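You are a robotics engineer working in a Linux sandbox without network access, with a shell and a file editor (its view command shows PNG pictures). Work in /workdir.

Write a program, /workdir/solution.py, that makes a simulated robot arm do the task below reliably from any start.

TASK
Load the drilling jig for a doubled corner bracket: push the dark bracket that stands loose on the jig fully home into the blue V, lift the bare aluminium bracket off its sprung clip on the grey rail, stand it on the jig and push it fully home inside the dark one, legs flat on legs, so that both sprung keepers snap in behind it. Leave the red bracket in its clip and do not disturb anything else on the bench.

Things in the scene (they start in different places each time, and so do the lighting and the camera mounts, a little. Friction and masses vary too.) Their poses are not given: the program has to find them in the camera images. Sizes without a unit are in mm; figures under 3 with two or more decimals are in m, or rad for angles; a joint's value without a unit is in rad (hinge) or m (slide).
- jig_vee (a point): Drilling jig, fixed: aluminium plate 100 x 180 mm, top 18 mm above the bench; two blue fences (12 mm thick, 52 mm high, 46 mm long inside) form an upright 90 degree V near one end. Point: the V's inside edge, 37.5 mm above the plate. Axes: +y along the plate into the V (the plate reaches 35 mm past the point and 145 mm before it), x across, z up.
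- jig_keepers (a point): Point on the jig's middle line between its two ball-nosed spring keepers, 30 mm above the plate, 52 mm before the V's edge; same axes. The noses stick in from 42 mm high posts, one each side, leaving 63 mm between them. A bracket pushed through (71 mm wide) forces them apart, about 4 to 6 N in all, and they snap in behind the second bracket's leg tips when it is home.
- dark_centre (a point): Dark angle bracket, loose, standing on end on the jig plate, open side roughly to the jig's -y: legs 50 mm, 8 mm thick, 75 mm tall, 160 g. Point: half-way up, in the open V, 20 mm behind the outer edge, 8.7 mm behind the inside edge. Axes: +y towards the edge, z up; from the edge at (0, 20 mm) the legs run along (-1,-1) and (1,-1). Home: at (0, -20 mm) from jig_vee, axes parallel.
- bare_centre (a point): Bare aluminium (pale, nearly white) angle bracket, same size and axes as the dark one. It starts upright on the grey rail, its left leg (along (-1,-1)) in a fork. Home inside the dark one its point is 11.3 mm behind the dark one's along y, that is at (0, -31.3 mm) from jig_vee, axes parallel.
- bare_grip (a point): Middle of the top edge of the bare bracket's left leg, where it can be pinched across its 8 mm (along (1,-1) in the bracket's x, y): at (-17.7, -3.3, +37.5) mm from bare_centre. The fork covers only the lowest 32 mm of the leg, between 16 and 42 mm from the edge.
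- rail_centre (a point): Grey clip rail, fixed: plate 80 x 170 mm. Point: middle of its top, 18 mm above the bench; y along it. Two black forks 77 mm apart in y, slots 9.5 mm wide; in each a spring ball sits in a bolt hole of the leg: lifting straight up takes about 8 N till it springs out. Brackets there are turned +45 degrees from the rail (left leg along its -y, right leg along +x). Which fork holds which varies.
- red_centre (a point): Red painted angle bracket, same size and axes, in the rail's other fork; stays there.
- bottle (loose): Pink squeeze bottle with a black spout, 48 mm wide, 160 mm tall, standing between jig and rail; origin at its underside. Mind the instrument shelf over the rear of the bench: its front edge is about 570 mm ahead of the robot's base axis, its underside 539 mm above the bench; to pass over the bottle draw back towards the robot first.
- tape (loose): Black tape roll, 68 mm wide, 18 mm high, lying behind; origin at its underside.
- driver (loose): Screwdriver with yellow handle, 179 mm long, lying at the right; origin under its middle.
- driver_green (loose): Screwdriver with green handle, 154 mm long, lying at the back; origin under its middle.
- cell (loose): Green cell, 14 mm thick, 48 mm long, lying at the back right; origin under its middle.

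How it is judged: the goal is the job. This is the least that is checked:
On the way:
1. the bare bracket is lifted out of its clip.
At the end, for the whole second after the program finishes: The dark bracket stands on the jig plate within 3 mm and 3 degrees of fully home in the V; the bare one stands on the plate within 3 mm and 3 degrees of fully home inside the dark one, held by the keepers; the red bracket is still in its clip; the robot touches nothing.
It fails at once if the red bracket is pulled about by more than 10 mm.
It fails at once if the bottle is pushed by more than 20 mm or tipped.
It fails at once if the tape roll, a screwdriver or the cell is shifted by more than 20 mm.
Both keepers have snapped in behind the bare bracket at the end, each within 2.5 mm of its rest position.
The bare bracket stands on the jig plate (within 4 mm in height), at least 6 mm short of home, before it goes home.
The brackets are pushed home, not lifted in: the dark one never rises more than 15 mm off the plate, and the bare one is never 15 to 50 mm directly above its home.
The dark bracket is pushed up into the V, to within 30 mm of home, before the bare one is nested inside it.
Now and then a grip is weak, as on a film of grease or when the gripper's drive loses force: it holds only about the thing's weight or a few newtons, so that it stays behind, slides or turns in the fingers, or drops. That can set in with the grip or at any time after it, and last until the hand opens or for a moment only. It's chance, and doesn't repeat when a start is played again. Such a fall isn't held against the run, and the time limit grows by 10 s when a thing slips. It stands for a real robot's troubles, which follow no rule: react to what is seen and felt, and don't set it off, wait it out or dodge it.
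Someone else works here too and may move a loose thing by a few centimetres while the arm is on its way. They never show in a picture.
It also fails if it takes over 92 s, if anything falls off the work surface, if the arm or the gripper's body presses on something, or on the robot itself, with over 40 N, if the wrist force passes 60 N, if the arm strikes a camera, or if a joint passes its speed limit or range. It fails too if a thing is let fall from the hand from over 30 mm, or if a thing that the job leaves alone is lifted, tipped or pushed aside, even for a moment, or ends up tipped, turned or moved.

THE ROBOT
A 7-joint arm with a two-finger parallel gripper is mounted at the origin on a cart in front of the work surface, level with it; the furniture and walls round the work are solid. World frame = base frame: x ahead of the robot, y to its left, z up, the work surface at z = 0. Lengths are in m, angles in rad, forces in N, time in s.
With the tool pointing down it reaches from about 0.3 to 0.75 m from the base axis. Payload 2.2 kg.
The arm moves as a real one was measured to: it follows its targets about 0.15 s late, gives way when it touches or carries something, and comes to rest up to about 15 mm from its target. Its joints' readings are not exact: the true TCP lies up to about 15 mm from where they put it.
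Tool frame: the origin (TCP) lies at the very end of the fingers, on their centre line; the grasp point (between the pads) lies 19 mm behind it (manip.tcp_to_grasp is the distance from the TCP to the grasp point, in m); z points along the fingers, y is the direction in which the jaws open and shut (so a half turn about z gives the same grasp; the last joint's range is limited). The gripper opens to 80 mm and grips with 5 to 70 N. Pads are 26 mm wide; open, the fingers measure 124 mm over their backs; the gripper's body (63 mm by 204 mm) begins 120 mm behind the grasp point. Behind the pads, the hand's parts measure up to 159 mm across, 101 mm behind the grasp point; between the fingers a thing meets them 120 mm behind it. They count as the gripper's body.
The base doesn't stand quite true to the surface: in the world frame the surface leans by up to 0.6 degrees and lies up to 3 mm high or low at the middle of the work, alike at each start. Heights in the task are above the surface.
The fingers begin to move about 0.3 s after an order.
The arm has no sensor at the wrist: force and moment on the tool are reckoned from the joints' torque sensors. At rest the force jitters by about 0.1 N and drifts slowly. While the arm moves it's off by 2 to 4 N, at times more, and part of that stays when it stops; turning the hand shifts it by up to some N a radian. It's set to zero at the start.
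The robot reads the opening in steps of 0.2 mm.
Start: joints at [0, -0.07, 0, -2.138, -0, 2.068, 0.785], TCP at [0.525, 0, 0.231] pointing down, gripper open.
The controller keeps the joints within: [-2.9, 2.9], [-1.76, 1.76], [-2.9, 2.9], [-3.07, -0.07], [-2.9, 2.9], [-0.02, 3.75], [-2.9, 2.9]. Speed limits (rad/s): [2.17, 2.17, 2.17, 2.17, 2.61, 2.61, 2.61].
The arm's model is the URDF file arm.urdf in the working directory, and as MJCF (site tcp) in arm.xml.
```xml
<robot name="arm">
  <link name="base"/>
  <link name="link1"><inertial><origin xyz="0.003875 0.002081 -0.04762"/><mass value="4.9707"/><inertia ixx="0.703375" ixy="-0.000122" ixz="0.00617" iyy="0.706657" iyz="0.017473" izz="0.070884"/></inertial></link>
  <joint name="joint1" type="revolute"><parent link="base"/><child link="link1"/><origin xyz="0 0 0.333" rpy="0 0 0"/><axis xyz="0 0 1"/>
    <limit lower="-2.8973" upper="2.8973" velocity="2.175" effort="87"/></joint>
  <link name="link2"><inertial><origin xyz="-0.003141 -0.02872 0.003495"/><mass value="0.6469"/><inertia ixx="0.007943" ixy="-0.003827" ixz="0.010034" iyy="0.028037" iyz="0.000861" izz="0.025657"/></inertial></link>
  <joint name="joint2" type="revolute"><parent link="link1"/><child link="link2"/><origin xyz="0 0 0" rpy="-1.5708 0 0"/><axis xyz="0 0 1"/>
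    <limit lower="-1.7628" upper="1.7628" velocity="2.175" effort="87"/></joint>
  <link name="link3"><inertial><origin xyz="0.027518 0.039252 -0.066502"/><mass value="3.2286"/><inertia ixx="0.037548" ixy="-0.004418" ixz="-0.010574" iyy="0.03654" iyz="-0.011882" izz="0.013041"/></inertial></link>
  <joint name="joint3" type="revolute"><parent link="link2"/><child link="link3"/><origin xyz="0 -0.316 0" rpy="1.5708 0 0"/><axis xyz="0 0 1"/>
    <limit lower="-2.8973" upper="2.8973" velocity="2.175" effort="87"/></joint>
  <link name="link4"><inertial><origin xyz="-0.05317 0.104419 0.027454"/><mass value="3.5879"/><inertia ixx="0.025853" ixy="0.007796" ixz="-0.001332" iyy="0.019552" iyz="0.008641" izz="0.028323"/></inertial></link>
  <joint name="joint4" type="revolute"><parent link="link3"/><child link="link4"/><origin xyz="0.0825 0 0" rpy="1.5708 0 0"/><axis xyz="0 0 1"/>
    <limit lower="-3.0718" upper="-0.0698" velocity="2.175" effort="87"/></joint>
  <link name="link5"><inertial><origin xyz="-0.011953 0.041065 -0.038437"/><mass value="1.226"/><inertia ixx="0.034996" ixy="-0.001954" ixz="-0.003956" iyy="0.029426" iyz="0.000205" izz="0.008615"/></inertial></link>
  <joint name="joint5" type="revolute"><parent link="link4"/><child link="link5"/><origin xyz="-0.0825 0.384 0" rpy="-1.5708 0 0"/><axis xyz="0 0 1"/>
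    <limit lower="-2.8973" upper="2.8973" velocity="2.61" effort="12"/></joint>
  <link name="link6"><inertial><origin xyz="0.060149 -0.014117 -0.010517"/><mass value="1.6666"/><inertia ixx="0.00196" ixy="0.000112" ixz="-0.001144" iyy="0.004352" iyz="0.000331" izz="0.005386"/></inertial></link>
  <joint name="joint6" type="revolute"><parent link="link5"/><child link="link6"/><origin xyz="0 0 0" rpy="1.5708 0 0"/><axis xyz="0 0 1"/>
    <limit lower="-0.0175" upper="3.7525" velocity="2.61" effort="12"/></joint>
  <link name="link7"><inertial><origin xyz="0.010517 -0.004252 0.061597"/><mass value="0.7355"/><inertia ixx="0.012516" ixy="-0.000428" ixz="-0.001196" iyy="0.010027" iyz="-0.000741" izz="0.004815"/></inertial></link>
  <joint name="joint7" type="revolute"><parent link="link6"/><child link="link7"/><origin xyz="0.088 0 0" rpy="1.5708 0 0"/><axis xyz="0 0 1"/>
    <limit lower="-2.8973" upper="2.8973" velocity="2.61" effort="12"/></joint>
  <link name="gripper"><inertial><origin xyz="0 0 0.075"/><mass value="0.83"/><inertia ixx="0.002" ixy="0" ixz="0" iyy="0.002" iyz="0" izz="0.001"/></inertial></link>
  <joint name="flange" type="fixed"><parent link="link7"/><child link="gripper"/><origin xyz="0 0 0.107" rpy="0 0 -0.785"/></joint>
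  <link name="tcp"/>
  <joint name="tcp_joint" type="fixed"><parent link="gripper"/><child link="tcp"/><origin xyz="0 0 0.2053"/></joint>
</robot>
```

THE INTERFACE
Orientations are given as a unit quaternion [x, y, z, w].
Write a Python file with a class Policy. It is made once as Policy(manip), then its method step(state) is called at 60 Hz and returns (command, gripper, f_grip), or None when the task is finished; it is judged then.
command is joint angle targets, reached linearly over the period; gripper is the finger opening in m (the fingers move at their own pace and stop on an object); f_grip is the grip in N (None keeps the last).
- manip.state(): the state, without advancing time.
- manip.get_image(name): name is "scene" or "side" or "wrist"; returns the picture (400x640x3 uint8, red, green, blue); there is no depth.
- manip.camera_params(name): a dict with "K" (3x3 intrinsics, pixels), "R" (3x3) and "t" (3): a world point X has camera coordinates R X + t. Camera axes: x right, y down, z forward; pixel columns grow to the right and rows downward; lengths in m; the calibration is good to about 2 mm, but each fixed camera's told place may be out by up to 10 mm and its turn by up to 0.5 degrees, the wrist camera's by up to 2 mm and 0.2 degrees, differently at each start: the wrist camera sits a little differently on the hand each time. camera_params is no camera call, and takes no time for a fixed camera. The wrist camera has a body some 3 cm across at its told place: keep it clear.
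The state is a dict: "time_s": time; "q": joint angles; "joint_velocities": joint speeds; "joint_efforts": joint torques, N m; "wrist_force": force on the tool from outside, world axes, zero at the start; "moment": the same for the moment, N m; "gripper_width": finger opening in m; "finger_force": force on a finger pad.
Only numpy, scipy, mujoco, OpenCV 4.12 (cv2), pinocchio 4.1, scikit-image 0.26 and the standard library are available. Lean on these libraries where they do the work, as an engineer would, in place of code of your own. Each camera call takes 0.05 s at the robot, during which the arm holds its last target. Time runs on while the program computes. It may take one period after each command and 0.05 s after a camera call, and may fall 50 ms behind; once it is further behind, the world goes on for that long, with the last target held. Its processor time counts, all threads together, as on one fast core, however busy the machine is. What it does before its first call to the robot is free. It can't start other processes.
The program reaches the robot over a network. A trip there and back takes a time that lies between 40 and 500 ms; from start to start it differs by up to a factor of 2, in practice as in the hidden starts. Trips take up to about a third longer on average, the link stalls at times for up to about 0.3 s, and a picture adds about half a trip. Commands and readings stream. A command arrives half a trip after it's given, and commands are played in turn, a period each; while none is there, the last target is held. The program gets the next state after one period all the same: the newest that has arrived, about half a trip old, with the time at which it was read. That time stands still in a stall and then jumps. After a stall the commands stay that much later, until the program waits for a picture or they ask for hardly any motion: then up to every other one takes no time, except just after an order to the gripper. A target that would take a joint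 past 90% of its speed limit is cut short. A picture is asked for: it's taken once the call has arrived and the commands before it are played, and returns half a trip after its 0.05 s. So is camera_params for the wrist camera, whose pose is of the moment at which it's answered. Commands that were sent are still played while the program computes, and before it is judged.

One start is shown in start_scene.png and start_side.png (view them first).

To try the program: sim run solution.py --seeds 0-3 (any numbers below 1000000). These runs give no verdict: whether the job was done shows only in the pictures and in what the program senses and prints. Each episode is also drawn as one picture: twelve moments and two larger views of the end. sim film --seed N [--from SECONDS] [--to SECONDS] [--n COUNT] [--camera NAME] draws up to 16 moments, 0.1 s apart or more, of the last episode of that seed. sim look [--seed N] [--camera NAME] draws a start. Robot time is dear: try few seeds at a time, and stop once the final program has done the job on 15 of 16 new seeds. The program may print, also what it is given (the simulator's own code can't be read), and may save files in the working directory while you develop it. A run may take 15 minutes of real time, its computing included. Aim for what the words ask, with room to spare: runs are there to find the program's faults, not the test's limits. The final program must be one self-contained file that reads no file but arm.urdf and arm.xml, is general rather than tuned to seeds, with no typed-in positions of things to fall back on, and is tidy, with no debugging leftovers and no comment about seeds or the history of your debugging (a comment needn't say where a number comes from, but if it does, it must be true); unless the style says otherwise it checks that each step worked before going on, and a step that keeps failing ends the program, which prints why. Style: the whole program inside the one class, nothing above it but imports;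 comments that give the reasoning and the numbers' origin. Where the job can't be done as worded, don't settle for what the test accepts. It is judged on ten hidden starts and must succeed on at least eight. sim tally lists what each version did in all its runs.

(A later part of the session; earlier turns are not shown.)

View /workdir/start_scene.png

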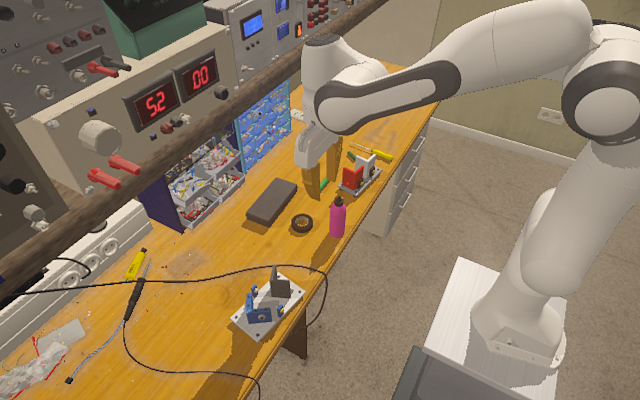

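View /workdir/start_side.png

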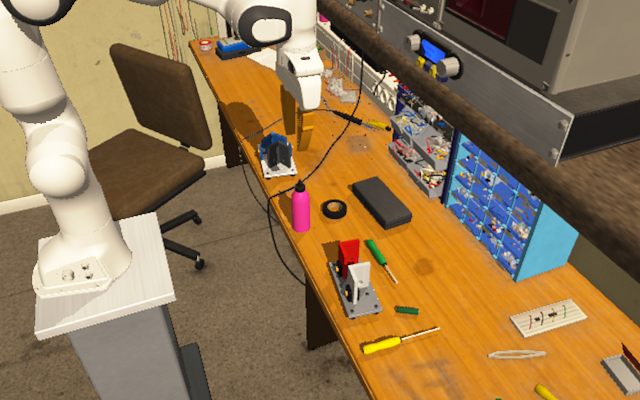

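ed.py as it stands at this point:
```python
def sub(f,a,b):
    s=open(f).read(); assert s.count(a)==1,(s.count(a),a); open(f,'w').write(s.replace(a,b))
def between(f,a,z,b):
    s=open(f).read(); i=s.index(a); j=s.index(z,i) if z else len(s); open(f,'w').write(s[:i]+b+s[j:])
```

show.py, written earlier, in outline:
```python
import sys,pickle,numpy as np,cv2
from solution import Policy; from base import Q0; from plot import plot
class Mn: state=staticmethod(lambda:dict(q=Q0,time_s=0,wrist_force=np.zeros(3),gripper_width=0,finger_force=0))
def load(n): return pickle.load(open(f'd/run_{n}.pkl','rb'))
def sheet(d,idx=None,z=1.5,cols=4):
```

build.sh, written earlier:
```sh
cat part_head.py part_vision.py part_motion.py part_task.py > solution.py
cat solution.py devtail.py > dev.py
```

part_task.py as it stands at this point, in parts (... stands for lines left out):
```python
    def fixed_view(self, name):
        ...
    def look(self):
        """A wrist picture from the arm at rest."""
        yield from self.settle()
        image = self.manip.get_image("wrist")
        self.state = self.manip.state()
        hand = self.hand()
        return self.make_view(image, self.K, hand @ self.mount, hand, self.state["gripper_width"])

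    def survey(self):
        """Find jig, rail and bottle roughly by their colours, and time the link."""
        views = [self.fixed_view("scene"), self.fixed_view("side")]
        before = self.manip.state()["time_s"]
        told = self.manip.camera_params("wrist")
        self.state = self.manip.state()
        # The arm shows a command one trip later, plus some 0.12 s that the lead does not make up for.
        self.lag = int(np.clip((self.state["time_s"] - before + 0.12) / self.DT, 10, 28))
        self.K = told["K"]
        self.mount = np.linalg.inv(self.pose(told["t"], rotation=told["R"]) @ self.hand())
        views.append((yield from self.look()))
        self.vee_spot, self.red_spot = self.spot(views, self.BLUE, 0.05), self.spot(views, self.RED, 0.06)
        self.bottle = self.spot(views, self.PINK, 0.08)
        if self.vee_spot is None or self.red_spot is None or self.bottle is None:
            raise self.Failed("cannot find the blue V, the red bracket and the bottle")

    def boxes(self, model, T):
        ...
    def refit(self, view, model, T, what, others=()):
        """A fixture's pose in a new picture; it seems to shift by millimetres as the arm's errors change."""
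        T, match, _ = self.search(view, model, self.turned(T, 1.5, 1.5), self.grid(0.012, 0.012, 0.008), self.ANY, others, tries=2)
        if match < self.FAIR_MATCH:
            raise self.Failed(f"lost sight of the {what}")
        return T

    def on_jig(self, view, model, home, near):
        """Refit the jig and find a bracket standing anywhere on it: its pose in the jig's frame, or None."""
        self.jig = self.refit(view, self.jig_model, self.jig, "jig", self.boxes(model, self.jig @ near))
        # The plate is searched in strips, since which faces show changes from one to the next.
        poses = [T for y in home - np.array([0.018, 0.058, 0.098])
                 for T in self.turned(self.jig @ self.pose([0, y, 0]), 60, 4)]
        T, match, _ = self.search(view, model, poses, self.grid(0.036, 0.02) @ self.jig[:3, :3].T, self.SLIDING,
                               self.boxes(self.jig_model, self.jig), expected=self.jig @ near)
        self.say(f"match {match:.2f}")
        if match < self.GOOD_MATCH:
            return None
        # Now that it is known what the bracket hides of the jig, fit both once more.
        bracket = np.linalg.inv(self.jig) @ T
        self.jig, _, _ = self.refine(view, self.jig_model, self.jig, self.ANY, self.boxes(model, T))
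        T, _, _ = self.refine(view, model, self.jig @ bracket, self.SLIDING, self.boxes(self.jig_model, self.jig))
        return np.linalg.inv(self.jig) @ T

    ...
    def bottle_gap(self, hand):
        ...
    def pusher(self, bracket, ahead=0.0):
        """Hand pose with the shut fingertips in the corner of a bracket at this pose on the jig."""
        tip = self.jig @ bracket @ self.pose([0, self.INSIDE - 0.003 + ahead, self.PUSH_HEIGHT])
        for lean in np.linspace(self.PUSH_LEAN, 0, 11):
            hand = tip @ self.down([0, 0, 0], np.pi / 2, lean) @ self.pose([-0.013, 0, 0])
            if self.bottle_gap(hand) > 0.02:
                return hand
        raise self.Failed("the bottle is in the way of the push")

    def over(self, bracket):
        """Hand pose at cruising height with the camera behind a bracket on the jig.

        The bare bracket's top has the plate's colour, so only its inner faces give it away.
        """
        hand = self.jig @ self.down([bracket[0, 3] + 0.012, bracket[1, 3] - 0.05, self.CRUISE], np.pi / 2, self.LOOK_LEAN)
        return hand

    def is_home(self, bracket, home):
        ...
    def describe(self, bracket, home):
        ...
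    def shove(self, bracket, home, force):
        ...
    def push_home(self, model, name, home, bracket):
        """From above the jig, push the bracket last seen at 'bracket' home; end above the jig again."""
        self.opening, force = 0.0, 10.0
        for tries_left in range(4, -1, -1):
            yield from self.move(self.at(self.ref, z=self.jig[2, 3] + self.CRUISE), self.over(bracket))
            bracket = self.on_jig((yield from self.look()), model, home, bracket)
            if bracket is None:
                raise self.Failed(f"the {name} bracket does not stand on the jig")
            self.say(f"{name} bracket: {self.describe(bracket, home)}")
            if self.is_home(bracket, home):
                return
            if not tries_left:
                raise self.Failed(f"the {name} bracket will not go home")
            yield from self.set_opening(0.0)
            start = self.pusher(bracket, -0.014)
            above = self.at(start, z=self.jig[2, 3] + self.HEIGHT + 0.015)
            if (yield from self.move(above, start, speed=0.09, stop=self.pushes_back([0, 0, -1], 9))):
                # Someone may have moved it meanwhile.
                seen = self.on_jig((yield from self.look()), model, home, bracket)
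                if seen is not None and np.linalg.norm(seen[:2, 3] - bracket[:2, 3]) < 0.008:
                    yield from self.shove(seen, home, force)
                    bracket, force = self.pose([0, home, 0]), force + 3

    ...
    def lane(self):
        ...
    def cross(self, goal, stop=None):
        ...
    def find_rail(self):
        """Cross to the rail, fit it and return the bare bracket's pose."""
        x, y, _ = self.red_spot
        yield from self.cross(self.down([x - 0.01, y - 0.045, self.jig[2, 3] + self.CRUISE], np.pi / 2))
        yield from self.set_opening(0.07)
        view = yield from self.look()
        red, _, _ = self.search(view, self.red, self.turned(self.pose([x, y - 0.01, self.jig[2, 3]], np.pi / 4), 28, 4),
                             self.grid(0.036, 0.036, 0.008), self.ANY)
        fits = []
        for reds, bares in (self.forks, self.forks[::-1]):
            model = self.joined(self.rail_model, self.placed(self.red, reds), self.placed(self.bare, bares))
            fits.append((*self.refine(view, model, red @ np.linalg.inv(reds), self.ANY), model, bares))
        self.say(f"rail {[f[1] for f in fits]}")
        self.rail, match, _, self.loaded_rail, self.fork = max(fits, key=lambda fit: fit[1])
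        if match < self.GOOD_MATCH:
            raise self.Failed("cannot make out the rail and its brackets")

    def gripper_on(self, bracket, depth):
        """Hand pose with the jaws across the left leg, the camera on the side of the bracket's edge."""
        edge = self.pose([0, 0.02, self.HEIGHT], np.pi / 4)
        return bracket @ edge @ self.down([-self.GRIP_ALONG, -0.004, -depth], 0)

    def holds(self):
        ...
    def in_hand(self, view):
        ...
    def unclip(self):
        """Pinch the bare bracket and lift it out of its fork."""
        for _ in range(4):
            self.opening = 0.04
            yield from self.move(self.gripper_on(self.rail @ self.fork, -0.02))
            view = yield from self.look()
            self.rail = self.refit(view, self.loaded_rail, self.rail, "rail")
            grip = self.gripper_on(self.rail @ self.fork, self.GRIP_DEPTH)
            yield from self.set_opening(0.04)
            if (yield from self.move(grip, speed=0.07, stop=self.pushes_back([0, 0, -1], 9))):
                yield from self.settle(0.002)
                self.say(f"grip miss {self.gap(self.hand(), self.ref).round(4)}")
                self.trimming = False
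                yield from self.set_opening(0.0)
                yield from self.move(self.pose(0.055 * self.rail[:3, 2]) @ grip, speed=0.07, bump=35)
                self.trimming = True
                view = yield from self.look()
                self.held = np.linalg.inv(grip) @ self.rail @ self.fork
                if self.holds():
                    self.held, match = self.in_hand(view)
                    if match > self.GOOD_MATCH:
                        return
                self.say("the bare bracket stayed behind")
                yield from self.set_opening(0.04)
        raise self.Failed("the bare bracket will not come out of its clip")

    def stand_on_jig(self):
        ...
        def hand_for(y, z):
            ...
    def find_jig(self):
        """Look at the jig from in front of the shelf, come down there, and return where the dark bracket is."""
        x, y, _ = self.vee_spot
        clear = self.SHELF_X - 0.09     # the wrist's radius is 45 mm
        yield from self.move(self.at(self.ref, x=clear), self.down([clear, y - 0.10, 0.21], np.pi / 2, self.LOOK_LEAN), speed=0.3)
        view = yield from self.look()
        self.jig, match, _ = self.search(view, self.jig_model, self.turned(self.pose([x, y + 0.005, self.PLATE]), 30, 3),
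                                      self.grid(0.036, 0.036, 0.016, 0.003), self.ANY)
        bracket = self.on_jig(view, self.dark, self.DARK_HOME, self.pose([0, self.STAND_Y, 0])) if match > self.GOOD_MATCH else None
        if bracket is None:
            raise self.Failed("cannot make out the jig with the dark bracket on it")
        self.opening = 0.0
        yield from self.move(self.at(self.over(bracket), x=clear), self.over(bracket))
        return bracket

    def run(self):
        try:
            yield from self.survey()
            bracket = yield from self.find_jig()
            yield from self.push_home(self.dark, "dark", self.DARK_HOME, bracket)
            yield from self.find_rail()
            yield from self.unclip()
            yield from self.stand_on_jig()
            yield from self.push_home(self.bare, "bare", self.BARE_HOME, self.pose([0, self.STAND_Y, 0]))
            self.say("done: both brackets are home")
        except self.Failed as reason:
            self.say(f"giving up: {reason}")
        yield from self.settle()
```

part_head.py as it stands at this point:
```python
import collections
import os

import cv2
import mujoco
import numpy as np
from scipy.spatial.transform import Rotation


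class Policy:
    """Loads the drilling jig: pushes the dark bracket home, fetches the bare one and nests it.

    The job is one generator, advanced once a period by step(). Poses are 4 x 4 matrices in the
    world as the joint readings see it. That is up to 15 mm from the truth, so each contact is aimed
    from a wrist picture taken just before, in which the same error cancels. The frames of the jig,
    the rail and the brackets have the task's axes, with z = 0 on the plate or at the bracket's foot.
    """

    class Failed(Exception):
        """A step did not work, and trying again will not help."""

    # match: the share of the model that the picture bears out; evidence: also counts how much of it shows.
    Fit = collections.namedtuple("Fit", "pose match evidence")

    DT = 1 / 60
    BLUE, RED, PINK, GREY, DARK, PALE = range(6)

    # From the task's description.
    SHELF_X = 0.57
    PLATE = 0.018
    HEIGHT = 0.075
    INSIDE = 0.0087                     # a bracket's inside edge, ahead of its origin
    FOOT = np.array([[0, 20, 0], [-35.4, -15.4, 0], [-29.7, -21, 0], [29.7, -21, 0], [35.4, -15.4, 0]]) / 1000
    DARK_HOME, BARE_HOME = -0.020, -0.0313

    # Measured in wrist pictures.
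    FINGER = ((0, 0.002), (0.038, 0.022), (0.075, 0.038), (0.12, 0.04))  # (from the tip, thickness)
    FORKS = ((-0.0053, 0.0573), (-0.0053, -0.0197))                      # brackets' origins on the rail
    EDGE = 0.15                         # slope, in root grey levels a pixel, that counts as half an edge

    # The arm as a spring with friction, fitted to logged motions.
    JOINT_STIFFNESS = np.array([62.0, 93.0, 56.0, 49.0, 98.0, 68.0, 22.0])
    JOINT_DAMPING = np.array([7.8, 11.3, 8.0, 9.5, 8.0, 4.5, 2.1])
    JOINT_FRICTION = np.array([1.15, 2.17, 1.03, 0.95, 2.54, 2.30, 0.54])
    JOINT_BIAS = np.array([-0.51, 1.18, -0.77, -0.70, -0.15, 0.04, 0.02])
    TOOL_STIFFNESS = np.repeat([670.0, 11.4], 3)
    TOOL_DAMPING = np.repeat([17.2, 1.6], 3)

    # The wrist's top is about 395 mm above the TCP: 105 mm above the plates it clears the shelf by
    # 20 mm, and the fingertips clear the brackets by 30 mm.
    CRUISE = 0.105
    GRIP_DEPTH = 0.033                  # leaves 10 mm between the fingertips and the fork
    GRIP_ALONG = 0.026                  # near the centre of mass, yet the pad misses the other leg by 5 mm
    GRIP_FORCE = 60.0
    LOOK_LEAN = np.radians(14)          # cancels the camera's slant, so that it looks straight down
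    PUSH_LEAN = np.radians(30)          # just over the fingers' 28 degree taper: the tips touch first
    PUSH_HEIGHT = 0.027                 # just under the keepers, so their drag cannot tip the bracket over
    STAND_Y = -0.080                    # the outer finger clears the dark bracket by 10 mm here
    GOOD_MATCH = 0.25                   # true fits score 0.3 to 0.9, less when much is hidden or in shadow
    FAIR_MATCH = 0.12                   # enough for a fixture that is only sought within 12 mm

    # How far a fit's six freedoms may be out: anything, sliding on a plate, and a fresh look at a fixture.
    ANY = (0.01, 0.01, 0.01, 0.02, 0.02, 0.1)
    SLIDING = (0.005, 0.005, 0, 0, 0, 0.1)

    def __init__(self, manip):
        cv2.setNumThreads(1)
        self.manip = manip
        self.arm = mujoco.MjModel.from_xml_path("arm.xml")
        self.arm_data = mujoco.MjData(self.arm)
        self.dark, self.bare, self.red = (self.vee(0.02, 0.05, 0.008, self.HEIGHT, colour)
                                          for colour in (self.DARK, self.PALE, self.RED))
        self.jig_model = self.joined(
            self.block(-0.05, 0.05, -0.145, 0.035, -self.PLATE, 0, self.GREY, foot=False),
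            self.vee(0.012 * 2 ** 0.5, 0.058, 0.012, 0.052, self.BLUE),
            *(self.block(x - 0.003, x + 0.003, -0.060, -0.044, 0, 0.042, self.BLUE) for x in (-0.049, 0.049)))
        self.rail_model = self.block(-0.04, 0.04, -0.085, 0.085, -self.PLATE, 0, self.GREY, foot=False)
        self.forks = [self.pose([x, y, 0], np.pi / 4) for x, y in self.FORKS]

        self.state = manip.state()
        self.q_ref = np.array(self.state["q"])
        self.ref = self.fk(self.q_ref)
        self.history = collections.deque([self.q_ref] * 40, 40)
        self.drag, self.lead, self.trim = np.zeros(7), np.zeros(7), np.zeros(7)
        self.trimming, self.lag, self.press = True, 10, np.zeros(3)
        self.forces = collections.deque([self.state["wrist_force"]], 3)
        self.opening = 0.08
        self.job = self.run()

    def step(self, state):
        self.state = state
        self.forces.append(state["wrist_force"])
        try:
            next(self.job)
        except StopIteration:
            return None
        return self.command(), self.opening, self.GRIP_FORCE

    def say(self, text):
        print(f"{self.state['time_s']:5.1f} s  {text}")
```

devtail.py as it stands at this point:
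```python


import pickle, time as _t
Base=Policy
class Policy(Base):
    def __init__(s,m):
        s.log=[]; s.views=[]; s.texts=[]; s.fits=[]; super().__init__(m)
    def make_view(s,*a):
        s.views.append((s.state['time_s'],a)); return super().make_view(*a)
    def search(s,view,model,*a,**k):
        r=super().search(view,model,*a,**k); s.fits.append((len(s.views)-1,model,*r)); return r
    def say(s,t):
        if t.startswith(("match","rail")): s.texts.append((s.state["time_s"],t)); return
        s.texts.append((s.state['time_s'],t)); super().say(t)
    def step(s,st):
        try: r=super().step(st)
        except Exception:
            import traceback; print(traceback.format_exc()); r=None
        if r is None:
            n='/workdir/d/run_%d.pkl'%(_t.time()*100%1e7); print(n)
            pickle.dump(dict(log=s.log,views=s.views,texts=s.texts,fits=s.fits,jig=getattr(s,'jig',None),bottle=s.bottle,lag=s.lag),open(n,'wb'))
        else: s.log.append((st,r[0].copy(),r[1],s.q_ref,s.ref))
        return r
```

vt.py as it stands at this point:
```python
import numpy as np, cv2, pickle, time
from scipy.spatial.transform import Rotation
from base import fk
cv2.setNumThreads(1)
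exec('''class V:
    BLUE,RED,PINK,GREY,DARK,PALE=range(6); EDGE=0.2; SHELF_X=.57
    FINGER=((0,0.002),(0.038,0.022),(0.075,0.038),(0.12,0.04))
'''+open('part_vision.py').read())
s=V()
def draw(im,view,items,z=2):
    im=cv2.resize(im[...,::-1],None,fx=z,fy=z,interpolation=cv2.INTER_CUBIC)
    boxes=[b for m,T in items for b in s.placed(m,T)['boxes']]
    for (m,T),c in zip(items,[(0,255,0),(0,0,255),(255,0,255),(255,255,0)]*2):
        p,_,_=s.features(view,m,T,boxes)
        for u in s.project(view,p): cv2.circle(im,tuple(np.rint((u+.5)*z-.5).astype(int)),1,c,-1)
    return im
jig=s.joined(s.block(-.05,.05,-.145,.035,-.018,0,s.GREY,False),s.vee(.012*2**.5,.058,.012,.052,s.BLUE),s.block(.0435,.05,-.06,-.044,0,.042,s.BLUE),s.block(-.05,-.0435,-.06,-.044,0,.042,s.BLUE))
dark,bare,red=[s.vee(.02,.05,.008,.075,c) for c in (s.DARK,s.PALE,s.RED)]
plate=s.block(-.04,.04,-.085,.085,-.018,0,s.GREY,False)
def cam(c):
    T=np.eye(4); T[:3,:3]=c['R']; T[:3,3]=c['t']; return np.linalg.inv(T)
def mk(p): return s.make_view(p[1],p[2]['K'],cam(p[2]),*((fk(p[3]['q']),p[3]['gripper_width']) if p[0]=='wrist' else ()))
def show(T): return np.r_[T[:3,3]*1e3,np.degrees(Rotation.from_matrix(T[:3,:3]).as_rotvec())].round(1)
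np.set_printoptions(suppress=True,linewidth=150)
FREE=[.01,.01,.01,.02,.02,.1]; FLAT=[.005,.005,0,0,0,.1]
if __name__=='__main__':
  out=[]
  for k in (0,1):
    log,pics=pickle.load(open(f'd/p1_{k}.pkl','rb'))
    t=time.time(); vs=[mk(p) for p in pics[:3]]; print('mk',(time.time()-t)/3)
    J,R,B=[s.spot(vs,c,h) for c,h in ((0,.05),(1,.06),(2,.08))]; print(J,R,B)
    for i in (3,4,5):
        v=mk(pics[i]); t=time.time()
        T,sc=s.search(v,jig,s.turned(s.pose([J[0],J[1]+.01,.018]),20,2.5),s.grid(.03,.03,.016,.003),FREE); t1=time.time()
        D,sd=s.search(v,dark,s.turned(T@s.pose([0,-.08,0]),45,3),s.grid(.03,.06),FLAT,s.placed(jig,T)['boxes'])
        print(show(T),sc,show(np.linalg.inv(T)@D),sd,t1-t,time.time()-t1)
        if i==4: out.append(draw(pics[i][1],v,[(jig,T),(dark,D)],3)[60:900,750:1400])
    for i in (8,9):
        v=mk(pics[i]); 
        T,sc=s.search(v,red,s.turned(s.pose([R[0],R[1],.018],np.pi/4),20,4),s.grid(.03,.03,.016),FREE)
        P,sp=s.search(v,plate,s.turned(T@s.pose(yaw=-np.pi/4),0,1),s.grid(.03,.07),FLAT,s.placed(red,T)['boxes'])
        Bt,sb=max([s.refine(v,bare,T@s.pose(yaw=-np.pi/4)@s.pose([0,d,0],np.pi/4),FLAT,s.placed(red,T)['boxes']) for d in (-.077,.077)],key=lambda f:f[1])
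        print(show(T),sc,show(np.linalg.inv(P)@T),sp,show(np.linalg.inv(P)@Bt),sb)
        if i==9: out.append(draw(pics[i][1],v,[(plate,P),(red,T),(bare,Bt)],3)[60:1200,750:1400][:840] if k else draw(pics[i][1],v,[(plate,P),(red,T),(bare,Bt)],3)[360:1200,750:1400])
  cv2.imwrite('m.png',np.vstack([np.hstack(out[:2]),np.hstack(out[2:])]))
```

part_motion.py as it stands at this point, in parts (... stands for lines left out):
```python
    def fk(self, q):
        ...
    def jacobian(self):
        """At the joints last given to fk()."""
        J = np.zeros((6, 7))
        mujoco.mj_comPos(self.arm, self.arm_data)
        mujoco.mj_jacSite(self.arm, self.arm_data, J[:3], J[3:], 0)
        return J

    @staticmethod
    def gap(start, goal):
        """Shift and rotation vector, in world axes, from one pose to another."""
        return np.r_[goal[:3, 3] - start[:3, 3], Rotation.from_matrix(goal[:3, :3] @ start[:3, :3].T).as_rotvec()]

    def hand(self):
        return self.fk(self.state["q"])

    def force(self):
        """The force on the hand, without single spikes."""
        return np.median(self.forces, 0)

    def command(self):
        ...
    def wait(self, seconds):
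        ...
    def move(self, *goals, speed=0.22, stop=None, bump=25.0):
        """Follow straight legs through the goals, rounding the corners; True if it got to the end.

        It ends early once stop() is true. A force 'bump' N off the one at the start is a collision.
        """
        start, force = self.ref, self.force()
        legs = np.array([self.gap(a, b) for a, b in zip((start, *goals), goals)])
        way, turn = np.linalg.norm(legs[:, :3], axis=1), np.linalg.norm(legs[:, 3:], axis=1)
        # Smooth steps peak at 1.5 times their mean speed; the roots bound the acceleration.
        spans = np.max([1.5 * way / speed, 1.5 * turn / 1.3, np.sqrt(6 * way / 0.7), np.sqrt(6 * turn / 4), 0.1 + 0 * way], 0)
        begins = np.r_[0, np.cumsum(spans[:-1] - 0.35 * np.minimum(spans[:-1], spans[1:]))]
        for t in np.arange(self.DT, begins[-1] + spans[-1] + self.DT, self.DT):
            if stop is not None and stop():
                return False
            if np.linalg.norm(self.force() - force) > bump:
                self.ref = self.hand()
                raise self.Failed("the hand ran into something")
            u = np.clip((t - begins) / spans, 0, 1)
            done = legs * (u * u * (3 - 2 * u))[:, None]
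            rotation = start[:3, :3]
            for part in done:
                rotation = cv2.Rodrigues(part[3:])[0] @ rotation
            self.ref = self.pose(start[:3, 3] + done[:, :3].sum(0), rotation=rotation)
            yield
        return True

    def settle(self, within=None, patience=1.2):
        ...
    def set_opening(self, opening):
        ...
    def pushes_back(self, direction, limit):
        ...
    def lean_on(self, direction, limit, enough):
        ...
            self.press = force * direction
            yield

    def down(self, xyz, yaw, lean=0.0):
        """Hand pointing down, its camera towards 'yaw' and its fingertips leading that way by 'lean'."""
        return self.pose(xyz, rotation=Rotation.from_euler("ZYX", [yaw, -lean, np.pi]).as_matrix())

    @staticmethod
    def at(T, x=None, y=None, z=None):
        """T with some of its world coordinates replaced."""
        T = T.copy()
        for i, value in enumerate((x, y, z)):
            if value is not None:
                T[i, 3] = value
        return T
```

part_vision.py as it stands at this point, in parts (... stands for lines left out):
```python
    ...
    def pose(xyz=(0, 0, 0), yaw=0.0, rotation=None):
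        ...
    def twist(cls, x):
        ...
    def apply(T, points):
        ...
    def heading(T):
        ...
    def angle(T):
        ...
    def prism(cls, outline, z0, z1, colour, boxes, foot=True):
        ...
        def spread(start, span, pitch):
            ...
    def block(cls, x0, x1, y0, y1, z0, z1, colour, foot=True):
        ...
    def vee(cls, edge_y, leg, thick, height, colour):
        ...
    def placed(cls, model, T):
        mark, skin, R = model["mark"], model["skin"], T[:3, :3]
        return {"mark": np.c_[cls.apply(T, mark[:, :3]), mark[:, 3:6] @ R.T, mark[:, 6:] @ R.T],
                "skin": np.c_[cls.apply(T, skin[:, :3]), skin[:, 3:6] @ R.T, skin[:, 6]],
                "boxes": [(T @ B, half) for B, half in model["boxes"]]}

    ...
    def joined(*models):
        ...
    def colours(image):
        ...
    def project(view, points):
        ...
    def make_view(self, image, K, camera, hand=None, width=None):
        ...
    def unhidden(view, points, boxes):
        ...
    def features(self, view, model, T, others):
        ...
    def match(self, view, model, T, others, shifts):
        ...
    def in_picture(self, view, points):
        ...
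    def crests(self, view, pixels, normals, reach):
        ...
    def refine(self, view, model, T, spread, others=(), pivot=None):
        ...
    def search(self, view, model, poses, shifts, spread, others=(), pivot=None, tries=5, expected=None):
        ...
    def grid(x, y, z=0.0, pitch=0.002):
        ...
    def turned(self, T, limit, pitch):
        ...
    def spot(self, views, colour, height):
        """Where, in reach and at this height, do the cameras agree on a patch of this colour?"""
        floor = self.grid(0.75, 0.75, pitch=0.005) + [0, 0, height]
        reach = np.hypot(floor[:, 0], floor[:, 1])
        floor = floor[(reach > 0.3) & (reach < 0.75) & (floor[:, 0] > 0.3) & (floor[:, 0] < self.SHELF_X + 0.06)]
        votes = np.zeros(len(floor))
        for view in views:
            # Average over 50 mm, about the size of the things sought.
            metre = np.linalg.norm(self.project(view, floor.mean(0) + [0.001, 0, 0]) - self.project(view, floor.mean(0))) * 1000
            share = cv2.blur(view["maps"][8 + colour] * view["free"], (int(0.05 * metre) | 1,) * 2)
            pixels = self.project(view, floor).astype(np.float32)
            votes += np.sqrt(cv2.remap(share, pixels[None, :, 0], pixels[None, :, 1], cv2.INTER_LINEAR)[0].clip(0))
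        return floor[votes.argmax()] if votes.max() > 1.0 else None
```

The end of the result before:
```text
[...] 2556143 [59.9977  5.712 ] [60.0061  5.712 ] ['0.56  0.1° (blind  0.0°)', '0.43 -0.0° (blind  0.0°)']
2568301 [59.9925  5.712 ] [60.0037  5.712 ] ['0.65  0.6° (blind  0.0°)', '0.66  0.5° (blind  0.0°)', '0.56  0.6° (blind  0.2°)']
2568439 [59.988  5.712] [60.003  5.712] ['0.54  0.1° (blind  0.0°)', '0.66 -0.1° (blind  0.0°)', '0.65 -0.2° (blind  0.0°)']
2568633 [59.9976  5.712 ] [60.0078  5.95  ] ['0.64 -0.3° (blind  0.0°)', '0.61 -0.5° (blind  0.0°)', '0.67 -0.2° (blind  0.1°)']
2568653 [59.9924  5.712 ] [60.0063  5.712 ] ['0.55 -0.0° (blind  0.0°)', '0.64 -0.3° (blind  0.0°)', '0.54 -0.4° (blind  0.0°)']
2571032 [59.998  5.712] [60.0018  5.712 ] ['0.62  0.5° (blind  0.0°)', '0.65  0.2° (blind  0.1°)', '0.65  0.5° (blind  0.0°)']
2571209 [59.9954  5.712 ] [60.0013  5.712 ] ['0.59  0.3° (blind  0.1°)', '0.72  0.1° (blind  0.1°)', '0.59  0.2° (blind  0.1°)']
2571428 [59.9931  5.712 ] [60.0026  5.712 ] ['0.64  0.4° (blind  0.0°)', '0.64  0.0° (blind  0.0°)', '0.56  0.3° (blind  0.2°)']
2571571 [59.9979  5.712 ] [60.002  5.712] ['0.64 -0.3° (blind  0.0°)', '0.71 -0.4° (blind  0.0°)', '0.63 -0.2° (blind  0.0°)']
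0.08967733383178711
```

```bash
cd /workdir; cat > part_task.py <<'E'

    # ------------------------------------------------------------------ looking

    def fixed_views(self):
        views = []
        for name in ("scene", "side"):
            image, told = self.manip.get_image(name), self.manip.camera_params(name)
            views.append(self.make_view(image, told["K"], np.linalg.inv(self.pose(told["t"], rotation=told["R"]))))
        return views

    def look(self):
        """A wrist picture from the arm at rest."""
        yield from self.settle()
        image = self.manip.get_image("wrist")
        self.state = self.manip.state()
        hand = self.hand()
        return self.make_view(image, self.K, hand @ self.mount, hand, self.state["gripper_width"])

    def survey(self):
        """Find jig, rail and bottle roughly by their colours, and time the link."""
        fixed = self.fixed_views()
        before = self.manip.state()["time_s"]
        told = self.manip.camera_params("wrist")
        self.state = self.manip.state()
        # The arm shows a command one trip later, plus some 0.12 s that the lead does not make up for.
        self.lag = int(np.clip((self.state["time_s"] - before + 0.12) / self.DT, 10, 28))
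        self.K = told["K"]
        self.mount = np.linalg.inv(self.pose(told["t"], rotation=told["R"]) @ self.hand())
        wrist = yield from self.look()
        self.vee_spot = self.spot(fixed + [wrist], self.BLUE, 0.05)
        self.red_spot = self.spot(fixed + [wrist], self.RED, 0.06)
        self.bottle_from_afar = self.spot(fixed, self.PINK, 0.08)
        bottle = self.spot([wrist], self.PINK, 0.08)
        self.bottle_spots = [self.bottle_from_afar if bottle is None else bottle]
        if self.vee_spot is None or self.red_spot is None or self.bottle_spots[0] is None:
            raise self.Failed("cannot find the blue V, the red bracket and the bottle")

    def check_bottle(self):
        """Someone may have moved the bottle. Or the arm half hides it, so keep clear of both places."""
        now = self.spot(self.fixed_views(), self.PINK, 0.08)
        if now is not None and self.bottle_from_afar is not None:
            shift = now - self.bottle_from_afar
            if np.linalg.norm(shift) < 0.08:
                self.bottle_spots[1:] = [self.bottle_spots[0] + shift]

    def refit(self, view, model, T, what, others=()):
        """A fixture's pose in a new picture; it seems to shift by millimetres as the arm's errors change."""
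        fit = self.search(view, model, self.turned(T, 1.5, 1.5), self.grid(0.012, 0.012, 0.008), self.LOOSE, others, tries=3)
        if fit.match < self.FAIR_MATCH:
            raise self.Failed(f"lost sight of the {what}")
        return fit.pose

    def on_jig(self, view, model, home, expected):
        """Refit the jig and find a bracket standing anywhere on it: its pose in the jig's frame, or None."""
        self.jig = self.refit(view, self.jig_model, self.jig, "jig", self.boxes(model, self.jig @ expected))
        # The plate is searched in strips, since which faces show changes from one to the next.
        poses = [T for y in home - np.array([0.018, 0.058, 0.098])
                 for T in self.turned(self.jig @ self.pose([0, y, 0]), 60, 4)]
        fit = self.search(view, model, poses, self.grid(0.036, 0.02) @ self.jig[:3, :3].T, self.SLIDING,
                          self.boxes(self.jig_model, self.jig), expected=self.jig @ expected)
        if fit.match < self.GOOD_MATCH:
            return None
        # Now that it is known what the bracket hides of the jig, fit both once more.
        bracket = np.linalg.inv(self.jig) @ fit.pose
        self.jig = self.refine(view, self.jig_model, self.jig, self.LOOSE, self.boxes(model, fit.pose)).pose
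        fit = self.refine(view, model, self.jig @ bracket, self.SLIDING, self.boxes(self.jig_model, self.jig))
        return np.linalg.inv(self.jig) @ fit.pose

    def in_slot(self, view, hand, expected, others=()):
        """Fit the bare bracket with its left leg between the jaws of 'hand', where it can slide and swing."""
        pads = self.pose([0, 0, -self.GRIP_DEPTH / 2])
        square = np.linalg.inv(self.gripper_on(np.eye(4)) @ pads)
        poses = [hand @ pads @ self.twist([0, 0, 0, 0, a, 0]) @ square for a in np.radians(np.arange(-45, 46, 3))]
        shifts = (self.grid(0.014, 0.022)[:, [0, 2, 1]] + [0, 0, 0.008]) @ hand[:3, :3].T
        return self.search(view, self.bare, poses, shifts, self.IN_SLOT, others, hand, tries=12, expected=expected)

    # ------------------------------------------------------------------ keeping clear

    def bottle_gap(self, hand, opening=0.0):
        """Distance from the bottle's shoulder and cap, taken as balls, to the fingers and the hand's body."""
        bench = self.jig[2, 3] - self.PLATE
        balls = np.array([(x, y, bench + z, radius) for x, y, _ in self.bottle_spots
                          for z, radius in ((0.07, 0.024), (0.11, 0.024), (0.15, 0.012))])
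        centres = self.apply(np.linalg.inv(hand), balls[:, :3])
        parts = ((-0.06, (0.013, opening / 2 + 0.038, 0.06)), (-0.13, (0.02, 0.08, 0.01)), (-0.189, (0.032, 0.102, 0.05)))
        return min(np.min(np.linalg.norm((np.abs(centres - [0, 0, z]) - half).clip(0), axis=1) - balls[:, 3])
                   for z, half in parts)

    def off_bottle(self, hand, opening=0.0):
        """This pose, shifted along the bench away from the bottle until 30 mm are clear."""
        away = self.pose([0, np.copysign(0.005, hand[1, 3] - self.bottle_spots[0][1]), 0])
        while self.bottle_gap(hand, opening) < 0.03:
            hand = away @ hand
        return hand

    def cruising(self, hand):
        return self.at(hand, z=self.jig[2, 3] + self.CRUISE)

    def cross(self, goal, stop=None):
        """Go to the goal along a lane behind the bottle, the red bracket and the dark one.

        That keeps the wrist under the shelf, and what the hand holds low and over the bench.
        """
        x = max(max(spot[0] for spot in self.bottle_spots) + 0.095, self.red_spot[0] + 0.06, self.jig[0, 3] + 0.075)
        return (yield from self.move(self.at(self.ref, x=x), self.at(goal, x=x), goal, speed=0.3, stop=stop))

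    # ------------------------------------------------------------------ pushing

    def pusher(self, bracket, ahead=0.0):
        """Hand pose with the shut fingertips in the corner of a bracket at this pose on the jig.

        It leans less where the hand's body would come near the bottle, which is well before the keepers.
        """
        tip = self.jig @ bracket @ self.pose([0, self.INSIDE - 0.002 + ahead, self.PUSH_HEIGHT])
        for lean in np.linspace(self.PUSH_LEAN, 0, 11):
            hand = tip @ self.down([0, 0, 0], np.pi / 2, lean) @ self.pose([-0.013, 0, 0])
            if self.bottle_gap(hand) > 0.02:
                return hand
        raise self.Failed("the bottle is in the way of the push")

    def behind(self, bracket):
        """Hand pose at cruising height with the camera behind a bracket on the jig.

        The bare bracket's top has the plate's colour, so only its inner faces give it away.
        """
        x, y, _ = bracket[:3, 3]
        return self.off_bottle(self.jig @ self.down([x + 0.012, y - 0.05, self.CRUISE], np.pi / 2, self.LOOK_LEAN))

    def shove(self, bracket, home, force):
        """Push a bracket onto the middle line, through the keepers and home with 'force' N, then back off."""
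        forward = self.jig[:3, 1]
        seated = self.pushes_back(forward, force)
        # It should be on the middle line 9 mm before the keepers first touch it, at y = -43 mm.
        gate = [self.pusher(self.pose([0, -0.052, 0]))] if bracket[1, 3] < -0.056 else []
        yield from self.move(self.pusher(bracket), *gate, speed=0.05, stop=seated)
        self.trimming = False
        yield from self.move(self.pusher(self.pose([0, home, 0])), speed=0.05, stop=seated)
        # The joints' friction takes up much of what is asked, so ask for up to twice the force.
        yield from self.lean_on(forward, 2 * force, seated)
        yield from self.wait(0.3)
        self.press = np.zeros(3)
        yield from self.move(self.pose(-0.016 * forward) @ self.ref, speed=0.08, bump=45)
        self.trimming = True

    def push_home(self, model, name, home, bracket):
        """Push home the bracket last seen at this pose on the jig; False if it does not stand there."""
        self.opening, force = 0.0, 10.0     # about twice what the keepers take
        for tries_left in range(4, -1, -1):
            yield from self.move(self.cruising(self.ref), self.behind(bracket))
            bracket = self.on_jig((yield from self.look()), model, home, bracket)
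            if bracket is None:
                return False
            across, short, turn = bracket[0, 3], home - bracket[1, 3], np.degrees(self.heading(bracket))
            self.say(f"{name} bracket: {1000 * short:.1f} mm short of home, {1000 * across:+.1f} mm across, "
                     f"turned {turn:+.1f} degrees")
            if np.hypot(across, short) < 0.0015 and abs(turn) < 1.5:    # half of what the job allows
                return True
            if not tries_left:
                raise self.Failed(f"the {name} bracket will not go home")
            self.check_bottle()
            yield from self.set_opening(0.0)
            start = self.pusher(bracket, ahead=-0.014)
            above = self.at(start, z=self.jig[2, 3] + self.HEIGHT + 0.018)
            if (yield from self.move(above, start, speed=0.09, stop=self.pushes_back(self.DOWN, 8))):
                # Push only if it is still in front of the fingers: someone may have moved it meanwhile.
                seen = self.on_jig((yield from self.look()), model, home, bracket)
                bracket = bracket if seen is None else seen
                if np.linalg.norm(self.pusher(bracket, ahead=-0.014)[:2, 3] - start[:2, 3]) < 0.01:
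                    yield from self.shove(bracket, home, force)
                    bracket, force = self.pose([0, home, 0]), force + 3

    # ------------------------------------------------------------------ fetching

    def find_rail(self):
        """Cross to the rail, fit it, and see which fork holds the bare bracket."""
        x, y, _ = self.red_spot
        yield from self.cross(self.off_bottle(self.cruising(self.down([x - 0.01, y - 0.045, 0], np.pi / 2)), 0.07))
        yield from self.set_opening(0.07)
        view = yield from self.look()
        guess = self.pose([x, y - 0.01, self.jig[2, 3]], np.pi / 4)
        red = self.search(view, self.red, self.turned(guess, 28, 4), self.grid(0.036, 0.036, 0.008), self.LOOSE).pose
        options = []
        for reds, bares in (self.forks, self.forks[::-1]):
            with_red = self.joined(self.rail_model, self.placed(self.red, reds))
            full = self.joined(with_red, self.placed(self.bare, bares))
            options.append((self.refine(view, full, red @ np.linalg.inv(reds), self.LOOSE), with_red, full, bares))
        fit, self.rail_model, self.full_rail, self.fork = max(options, key=lambda option: option[0].evidence)
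        if fit.match < self.GOOD_MATCH:
            raise self.Failed("cannot make out the rail and its brackets")
        self.rail = fit.pose

    def gripper_on(self, bracket, depth=GRIP_DEPTH):
        """Hand pose with the jaws across the left leg, the camera on the side of the bracket's edge."""
        edge = self.pose([0, 0.02, self.HEIGHT], np.pi / 4)
        return bracket @ edge @ self.down([-self.GRIP_ALONG, -0.004, -depth], 0)

    def empty(self):
        """The soft pads read about 6 mm on the 8 mm leg, and under 1 mm on nothing."""
        return self.state["gripper_width"] < 0.003

    def held_bracket(self, view):
        """Update where the bracket sits in the hand; return its pose in the world, or None if it is gone."""
        if self.empty():
            return None
        fit = self.in_slot(view, view["hand"], view["hand"] @ self.held)
        if fit.match > self.GOOD_MATCH:     # else the picture is poor; the jaws say that it is still there
            self.held = np.linalg.inv(view["hand"]) @ fit.pose
        return view["hand"] @ self.held

    def pick_up(self, bracket):
        """Pinch the bare bracket and lift it clear of the forks; False, with the hand empty, if that fails."""
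        if self.bottle_gap(self.gripper_on(bracket), 0.04) < 0.01:
            raise self.Failed("the bare bracket stands too near the bottle to be gripped")
        self.opening = 0.04
        yield from self.move(self.gripper_on(bracket, depth=-0.02))
        view = yield from self.look()
        off_fork = np.linalg.inv(self.rail @ self.fork) @ bracket
        if np.linalg.norm(off_fork[:3, 3]) < 0.006 and self.angle(off_fork) < np.radians(4):
            # In its clip it is fitted along with the rail, whose length gives the better depth.
            self.rail = self.refit(view, self.full_rail, self.rail, "rail")
            bracket = self.rail @ self.fork
        else:
            bracket = self.refit(view, self.bare, bracket, "bare bracket")
        grip = self.gripper_on(bracket)
        self.held = np.linalg.inv(grip) @ bracket
        yield from self.set_opening(0.04)
        if not (yield from self.move(grip, speed=0.07, stop=self.pushes_back(self.DOWN, 9))):
            return False
        yield from self.settle(0.002)
        self.trimming = False
        yield from self.set_opening(0.0)
        # Straight up the slot, until the foot is 23 mm above the forks.
        rise = self.rail[2, 3] + 0.055 - bracket[2, 3]
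        yield from self.move(self.pose(rise * self.rail[:3, 2]) @ grip, speed=0.07, bump=35)
        self.trimming = True
        bracket = self.held_bracket((yield from self.look()))
        if bracket is None:
            return False
        if self.apply(bracket, self.FOOT)[:, 2].min() > self.rail[2, 3] + 0.038:
            return True
        # It has slid so far in the fingers that it would catch on a fork: put it back.
        yield from self.move(grip, speed=0.04, stop=self.pushes_back(self.DOWN, 5))
        yield from self.set_opening(0.04)
        return False

    def touch_down(self, bracket):
        """Lower the held bracket, now at this pose, until it stands upright on the jig's plate."""
        upright, to_hand = self.jig @ self.pose([0, self.STAND_Y, 0]), np.linalg.inv(self.held)
        # If it has swung in the fingers, land it on its lowest corner as it hangs, and right it about
        # that corner: righted in the air, a weakly held bracket would only swing further.
        tilt = Rotation.from_matrix((np.linalg.inv(upright) @ bracket)[:3, :3]).as_rotvec() * [1, 1, 0]
        swing = self.twist(np.r_[0, 0, 0, tilt])
        corner = self.pose(self.FOOT[self.apply(swing, self.FOOT)[:, 2].argmin()])
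        hanging = upright @ corner @ swing @ np.linalg.inv(corner) @ to_hand
        if self.ref[2, 3] > hanging[2, 3] + 0.015:
            yield from self.move(self.pose([0, 0, 0.013]) @ hanging, speed=0.08, stop=self.pushes_back(self.DOWN, 8))
            yield from self.settle(0.003, patience=0.4)
        self.trimming = False
        touches = self.pushes_back(self.DOWN, 4.5)
        if self.angle(swing) > np.radians(3):
            if self.bottle_gap(upright @ to_hand, 0.024) < 0.005:
                raise self.Failed("the bare bracket has swung in the fingers, and the bottle is in the way of righting it")
            yield from self.move(hanging, speed=0.04, stop=touches)
            yield from self.move(self.pose([0, 0, 0.002]) @ upright @ to_hand, speed=0.05)
        yield from self.move(self.pose([0, 0, -0.012]) @ upright @ to_hand, speed=0.025, stop=touches)
        yield from self.move(self.pose([0, 0, 0.003]) @ self.ref)   # takes back what the link's delay added

    def stand_on_jig(self):
        """Carry the bracket to the jig and let go of it short of the keepers; its pose there, or None if it fell."""
        goal = self.gripper_on(self.jig @ self.pose([0, self.STAND_Y - 0.01, 0.057]))
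        if not (yield from self.cross(goal, stop=self.empty)):
            return None
        view = yield from self.look()
        bracket = self.held_bracket(view)
        if bracket is None:
            return None
        self.jig = self.refit(view, self.jig_model, self.jig, "jig", self.boxes(self.bare, bracket))
        for _ in range(3):
            yield from self.touch_down(bracket)
            bracket = self.held_bracket((yield from self.look()))
            if bracket is None:
                return None
            stands = np.linalg.inv(self.jig) @ bracket
            # It tips over only beyond 22 degrees, so from 8 it settles on its foot.
            if stands[2, 2] > np.cos(np.radians(8)) and self.apply(stands, self.FOOT)[:, 2].min() < 0.007:
                yield from self.set_opening(0.024)
                yield from self.move(self.at(self.ref, z=self.jig[2, 3] + self.HEIGHT + 0.02), speed=0.12)
                self.trimming = True
                return self.pose([*stands[:2, 3], 0], self.heading(stands))
        raise self.Failed("cannot stand the bare bracket upright on the jig")

    def find_again(self):
        """Find the bare bracket near the hand after it has stayed behind or fallen; return its pose."""
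        self.trimming = True
        x, y, _ = self.hand()[:3, 3]
        yield from self.move(self.cruising(self.ref), speed=0.12)
        # It fell some way back along the lane if the arm was moving, and the fingers hide a part of each view.
        for step in (0.0, -0.07, 0.07):
            goal = self.off_bottle(self.cruising(self.down([x + 0.01, y + step - 0.03, 0], np.pi / 2, self.LOOK_LEAN / 2)), 0.07)
            yield from self.move(goal)
            yield from self.set_opening(0.07)
            view = yield from self.look()
            fixtures = self.boxes(self.rail_model, self.rail) + self.boxes(self.jig_model, self.jig)
            if np.linalg.norm((self.rail @ self.fork)[:2, 3] - [x, y]) < 0.08:
                self.rail = self.refit(view, self.rail_model, self.rail, "rail", self.boxes(self.bare, self.rail @ self.fork))
                fit = self.in_slot(view, self.gripper_on(self.rail @ self.fork), self.rail @ self.fork, fixtures[-3:])
                if fit.match > self.SURE_MATCH:
                    return fit.pose
            # Standing on the bench or a plate, turned by no more than the wrist can follow.
            poses = [T for dx in (-0.04, 0.04) for dy in (-0.02, 0.06) for z in (-self.PLATE, 0)
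                     for T in self.turned(self.pose([x + dx, y + step + dy, self.jig[2, 3] + z], np.pi / 8), 84, 7)]
            fit = self.search(view, self.bare, poses, self.grid(0.042, 0.042, pitch=0.003), self.LOOSE, fixtures, tries=10)
            if fit.match > self.SURE_MATCH and fit.pose[2, 2] > np.cos(np.radians(6)):
                return fit.pose
        raise self.Failed("the bare bracket is nowhere to be seen standing: it has toppled or is lost")

    # ------------------------------------------------------------------ the job

    def load_dark(self):
        """Look at the jig from in front of the shelf, come down there, and push the dark bracket home."""
        x, y, _ = self.vee_spot
        clear = self.SHELF_X - 0.09     # the wrist's radius is about 45 mm
        yield from self.move(self.at(self.ref, x=clear), self.down([clear, y - 0.1, 0.21], np.pi / 2, self.LOOK_LEAN), speed=0.3)
        view = yield from self.look()
        guess = self.pose([x, y + 0.005, self.PLATE])
        self.jig, match, _ = self.search(view, self.jig_model, self.turned(guess, 30, 3),
                                         self.grid(0.036, 0.036, 0.016, pitch=0.003), self.LOOSE)
        if match < self.GOOD_MATCH:
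            raise self.Failed("cannot make out the jig")
        # If the fingers hide it from here, the closer look over the middle of the plate will tell.
        middle = self.pose([0, self.STAND_Y, 0])
        bracket = self.on_jig(view, self.dark, self.DARK_HOME, middle)
        bracket = middle if bracket is None else bracket
        self.opening = 0.0
        self.check_bottle()
        yield from self.move(self.off_bottle(self.at(self.behind(bracket), x=clear), 0.08), self.behind(bracket))
        if not (yield from self.push_home(self.dark, "dark", self.DARK_HOME, bracket)):
            raise self.Failed("the dark bracket does not stand on the jig")
        self.jig_model = self.joined(self.jig_model, self.placed(self.dark, self.pose([0, self.DARK_HOME, 0])))

    def load_bare(self):
        """Fetch the bare bracket and push it home, starting afresh from wherever a slip leaves it."""
        self.check_bottle()
        yield from self.find_rail()
        bracket = self.rail @ self.fork
        for _ in range(4):
            stands = np.linalg.inv(self.jig) @ bracket
            x, y, z = stands[:3, 3]
            pushable = abs(x) < 0.025 and -0.125 < y < 0 and abs(z) < 0.008 and abs(self.heading(stands)) < np.radians(35)
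            if pushable:
                stands = self.pose([x, y, 0], self.heading(stands))
            elif (yield from self.pick_up(bracket)):
                self.say("the bare bracket is in the hand")
                stands = yield from self.stand_on_jig()
            else:
                stands = None
            if stands is not None and (yield from self.push_home(self.bare, "bare", self.BARE_HOME, stands)):
                return
            self.say("the bare bracket has stayed behind or got away; looking for it")
            bracket = yield from self.find_again()
        raise self.Failed("the bare bracket keeps getting away")

    def run(self):
        try:
            yield from self.survey()
            yield from self.load_dark()
            yield from self.load_bare()
            self.say("done: both brackets are home")
        except self.Failed as reason:
            self.say(f"giving up: {reason}")
        yield from self.settle()
E
python - <<'E'
from ed import *
sub('part_task.py','''            fixtures = self.boxes(self.rail_model, self.rail) + self.boxes(self.jig_model, self.jig)
''','')
sub('part_task.py','''self.rail @ self.fork, fixtures[-3:])''','''self.rail @ self.fork,
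                                   self.boxes(self.rail_model, self.rail))''')
sub('part_task.py','''            fit = self.search(view, self.bare, poses, self.grid(0.042''','''            fixtures = self.boxes(self.rail_model, self.rail) + self.boxes(self.jig_model, self.jig)
            fit = self.search(view, self.bare, poses, self.grid(0.042''')
between('part_head.py','    GOOD_MATCH','    def __init__','''
    # True fits match 0.3 to 0.9, less when much is hidden; shadows and other parts' edges reach 0.3.
    FAIR_MATCH = 0.12                   # for a thing that is known to be within 12 mm
    GOOD_MATCH = 0.25                   # for one that should be about
    SURE_MATCH = 0.4                    # for one that may not be there at all

    # How far a fit's three shifts and three turns may be out.
    LOOSE = (0.01, 0.01, 0.01, 0.02, 0.02, 0.1)
    SLIDING = (0.005, 0.005, 0, 0, 0, 0.1)                  # on a plate
    IN_SLOT = (0.005, 0.0015, 0.005, 0.005, 0.1, 0.005)     # between the jaws, in the hand's axes

''')
sub('part_head.py','import os\n','')
sub('part_head.py','    DT = 1 / 60\n','    DT = 1 / 60\n    DOWN = np.array([0, 0, -1.0])\n')
sub('part_vision.py','''    @staticmethod
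    def joined''','''    @staticmethod
    def boxes(model, T):
        return [(T @ B, half) for B, half in model["boxes"]]

    @staticmethod
    def joined''')
sub('part_vision.py','''"boxes": [(T @ B, half) for B, half in model["boxes"]]}''','''"boxes": cls.boxes(model, T)}''')
sub('part_vision.py','''        return floor[votes.argmax()] if votes.max() > 1.0 else None''','''        # A clear view gives some 0.8 votes; of several views, two must agree.
        return floor[votes.argmax()] if votes.max() > min(1.0, 0.6 * len(views)) else None''')
sub('part_motion.py','''            if np.linalg.norm(self.force() - force) > bump:''','''            # Turning the hand shifts the force reading by some N a radian.
            if np.linalg.norm(self.force() - force) > bump + 10 * turn.sum():''')
sub('devtail.py','bottle=s.bottle,','bottle=s.bottle_spots,')
E
sh build.sh
cat > ftail.py <<'E'

Dev=Policy
class Policy(Dev):
    """fault injection, development only"""
    n=0
    def set_opening(s,o):
        if MODE=='stay' and o==0 and not s.trimming and s.n==0:
            s.n=1; yield from super().set_opening(0.012); s.job_close=s.state['time_s']+1.2; return
        if MODE.startswith('swing') and o==0 and not s.trimming and s.n==0:
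            s.n=1; s.trimming=True; s.back=s.ref.copy(); P=s.pose([0,0,-.016]); s.off=s.pose([-0.003,0,-.008])@P@s.twist([0,0,0,0,np.radians(float(MODE[5:])),0])@np.linalg.inv(P)
            yield from super().move(s.ref@s.off); yield from s.settle(.002); s.trimming=False
            yield from super().set_opening(0); yield from super().move(s.pose([0,0,.045])@s.ref,speed=.07,bump=35); return
        yield from super().set_opening(o)
    def step(s,st):
        if getattr(s,'job_close',1e9)<st['time_s']: s.opening=0; s.job_close=1e9
        return super().step(st)
    def cross(s,goal,stop=None):
        if MODE=='drop' and stop and s.n==0:
            s.n=1; mid=s.at(s.ref,x=0.62); y=0.09
            yield from s.move(mid,s.at(mid,y=y)); yield from s.move(s.at(s.ref,z=s.jig[2,3]-.018+.042+.012)@s.pose(yaw=.4),speed=.08)
            yield from s.settle(); yield from super().set_opening(.03); yield from s.move(s.cruising(s.ref)); yield from super().set_opening(0); return False
        return (yield from super().cross(goal,stop))
E
for m in stay drop swing20; do (cat dev.py; echo "MODE='$m'"; cat ftail.py) > f_$m.py; done
python -c "
from show import *
for t in (0,):
    G=s.gripper_on(np.eye(4)); print(G, G@s.twist([0,0,0,0,.35,0]))"
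sim run f_stay.py --seeds 13; sim run f_drop.py --seeds 14
```

```text
[[ 0.7071  0.7071  0.     -0.0156]
 [ 0.7071 -0.7071 -0.     -0.0012]
 [ 0.      0.     -1.      0.042 ]
 [ 0.      0.      0.      1.    ]] [[ 0.6642  0.7071  0.2425 -0.0156]
 [ 0.6642 -0.7071  0.2425 -0.0012]
 [ 0.3429  0.     -0.9394  0.042 ]
 [ 0.      0.      0.      1.    ]]
seed 13: ran (58.47 s, 1.72 s of it while the program computed)
  peaks (forces smoothed over 0.04 s; joint_speed as a share of its limit): {'wrist_N': 14.33, 'joint_speed': 0.75}
  printed:
      6.2 s  dark bracket: 80.7 mm short of home, +4.8 mm across, turned -16.7 degrees
     16.8 s  dark bracket: -0.4 mm short of home, +0.1 mm across, turned -0.1 degrees
     28.5 s  the bare bracket is in the hand
     28.6 s  the bare bracket has stayed behind or got away; looking for it
     37.2 s  the bare bracket is in the hand
     48.8 s  bare bracket: 51.0 mm short of home, +3.0 mm across, turned +0.6 degrees
     56.7 s  bare bracket: 0.0 mm short of home, -0.0 mm across, turned +0.0 degrees
     56.7 s  done: both brackets are home
    /workdir/d/run_2635682.pkl
seed 13 drawn, picture: /workdir/pics/film_20_13.png
1 run
seed 14: ran (70.48 s, 2.48 s of it while the program computed)
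  peaks (forces smoothed over 0.04 s; joint_speed as a share of its limit): {'wrist_N': 16.41, 'joint_speed': 0.77}
  printed:
      6.5 s  dark bracket: 71.0 mm short of home, +0.7 mm across, turned +6.0 degrees
     15.6 s  dark bracket: 1.4 mm short of home, +1.8 mm across, turned -0.0 degrees
     22.9 s  dark bracket: -0.2 mm short of home, -0.1 mm across, turned +0.5 degrees
     33.9 s  the bare bracket is in the hand
     39.9 s  the bare bracket has stayed behind or got away; looking for it
     49.5 s  the bare bracket is in the hand
     60.0 s  bare bracket: 52.7 mm short of home, -0.2 mm across, turned -0.7 degrees
     68.7 s  bare bracket: 0.0 mm short of home, +0.0 mm across, turned +0.1 degrees
     68.7 s  done: both brackets are home
    /workdir/d/run_2641356.pkl
seed 14 drawn, picture: /workdir/pics/film_21_14.png
1 run
```

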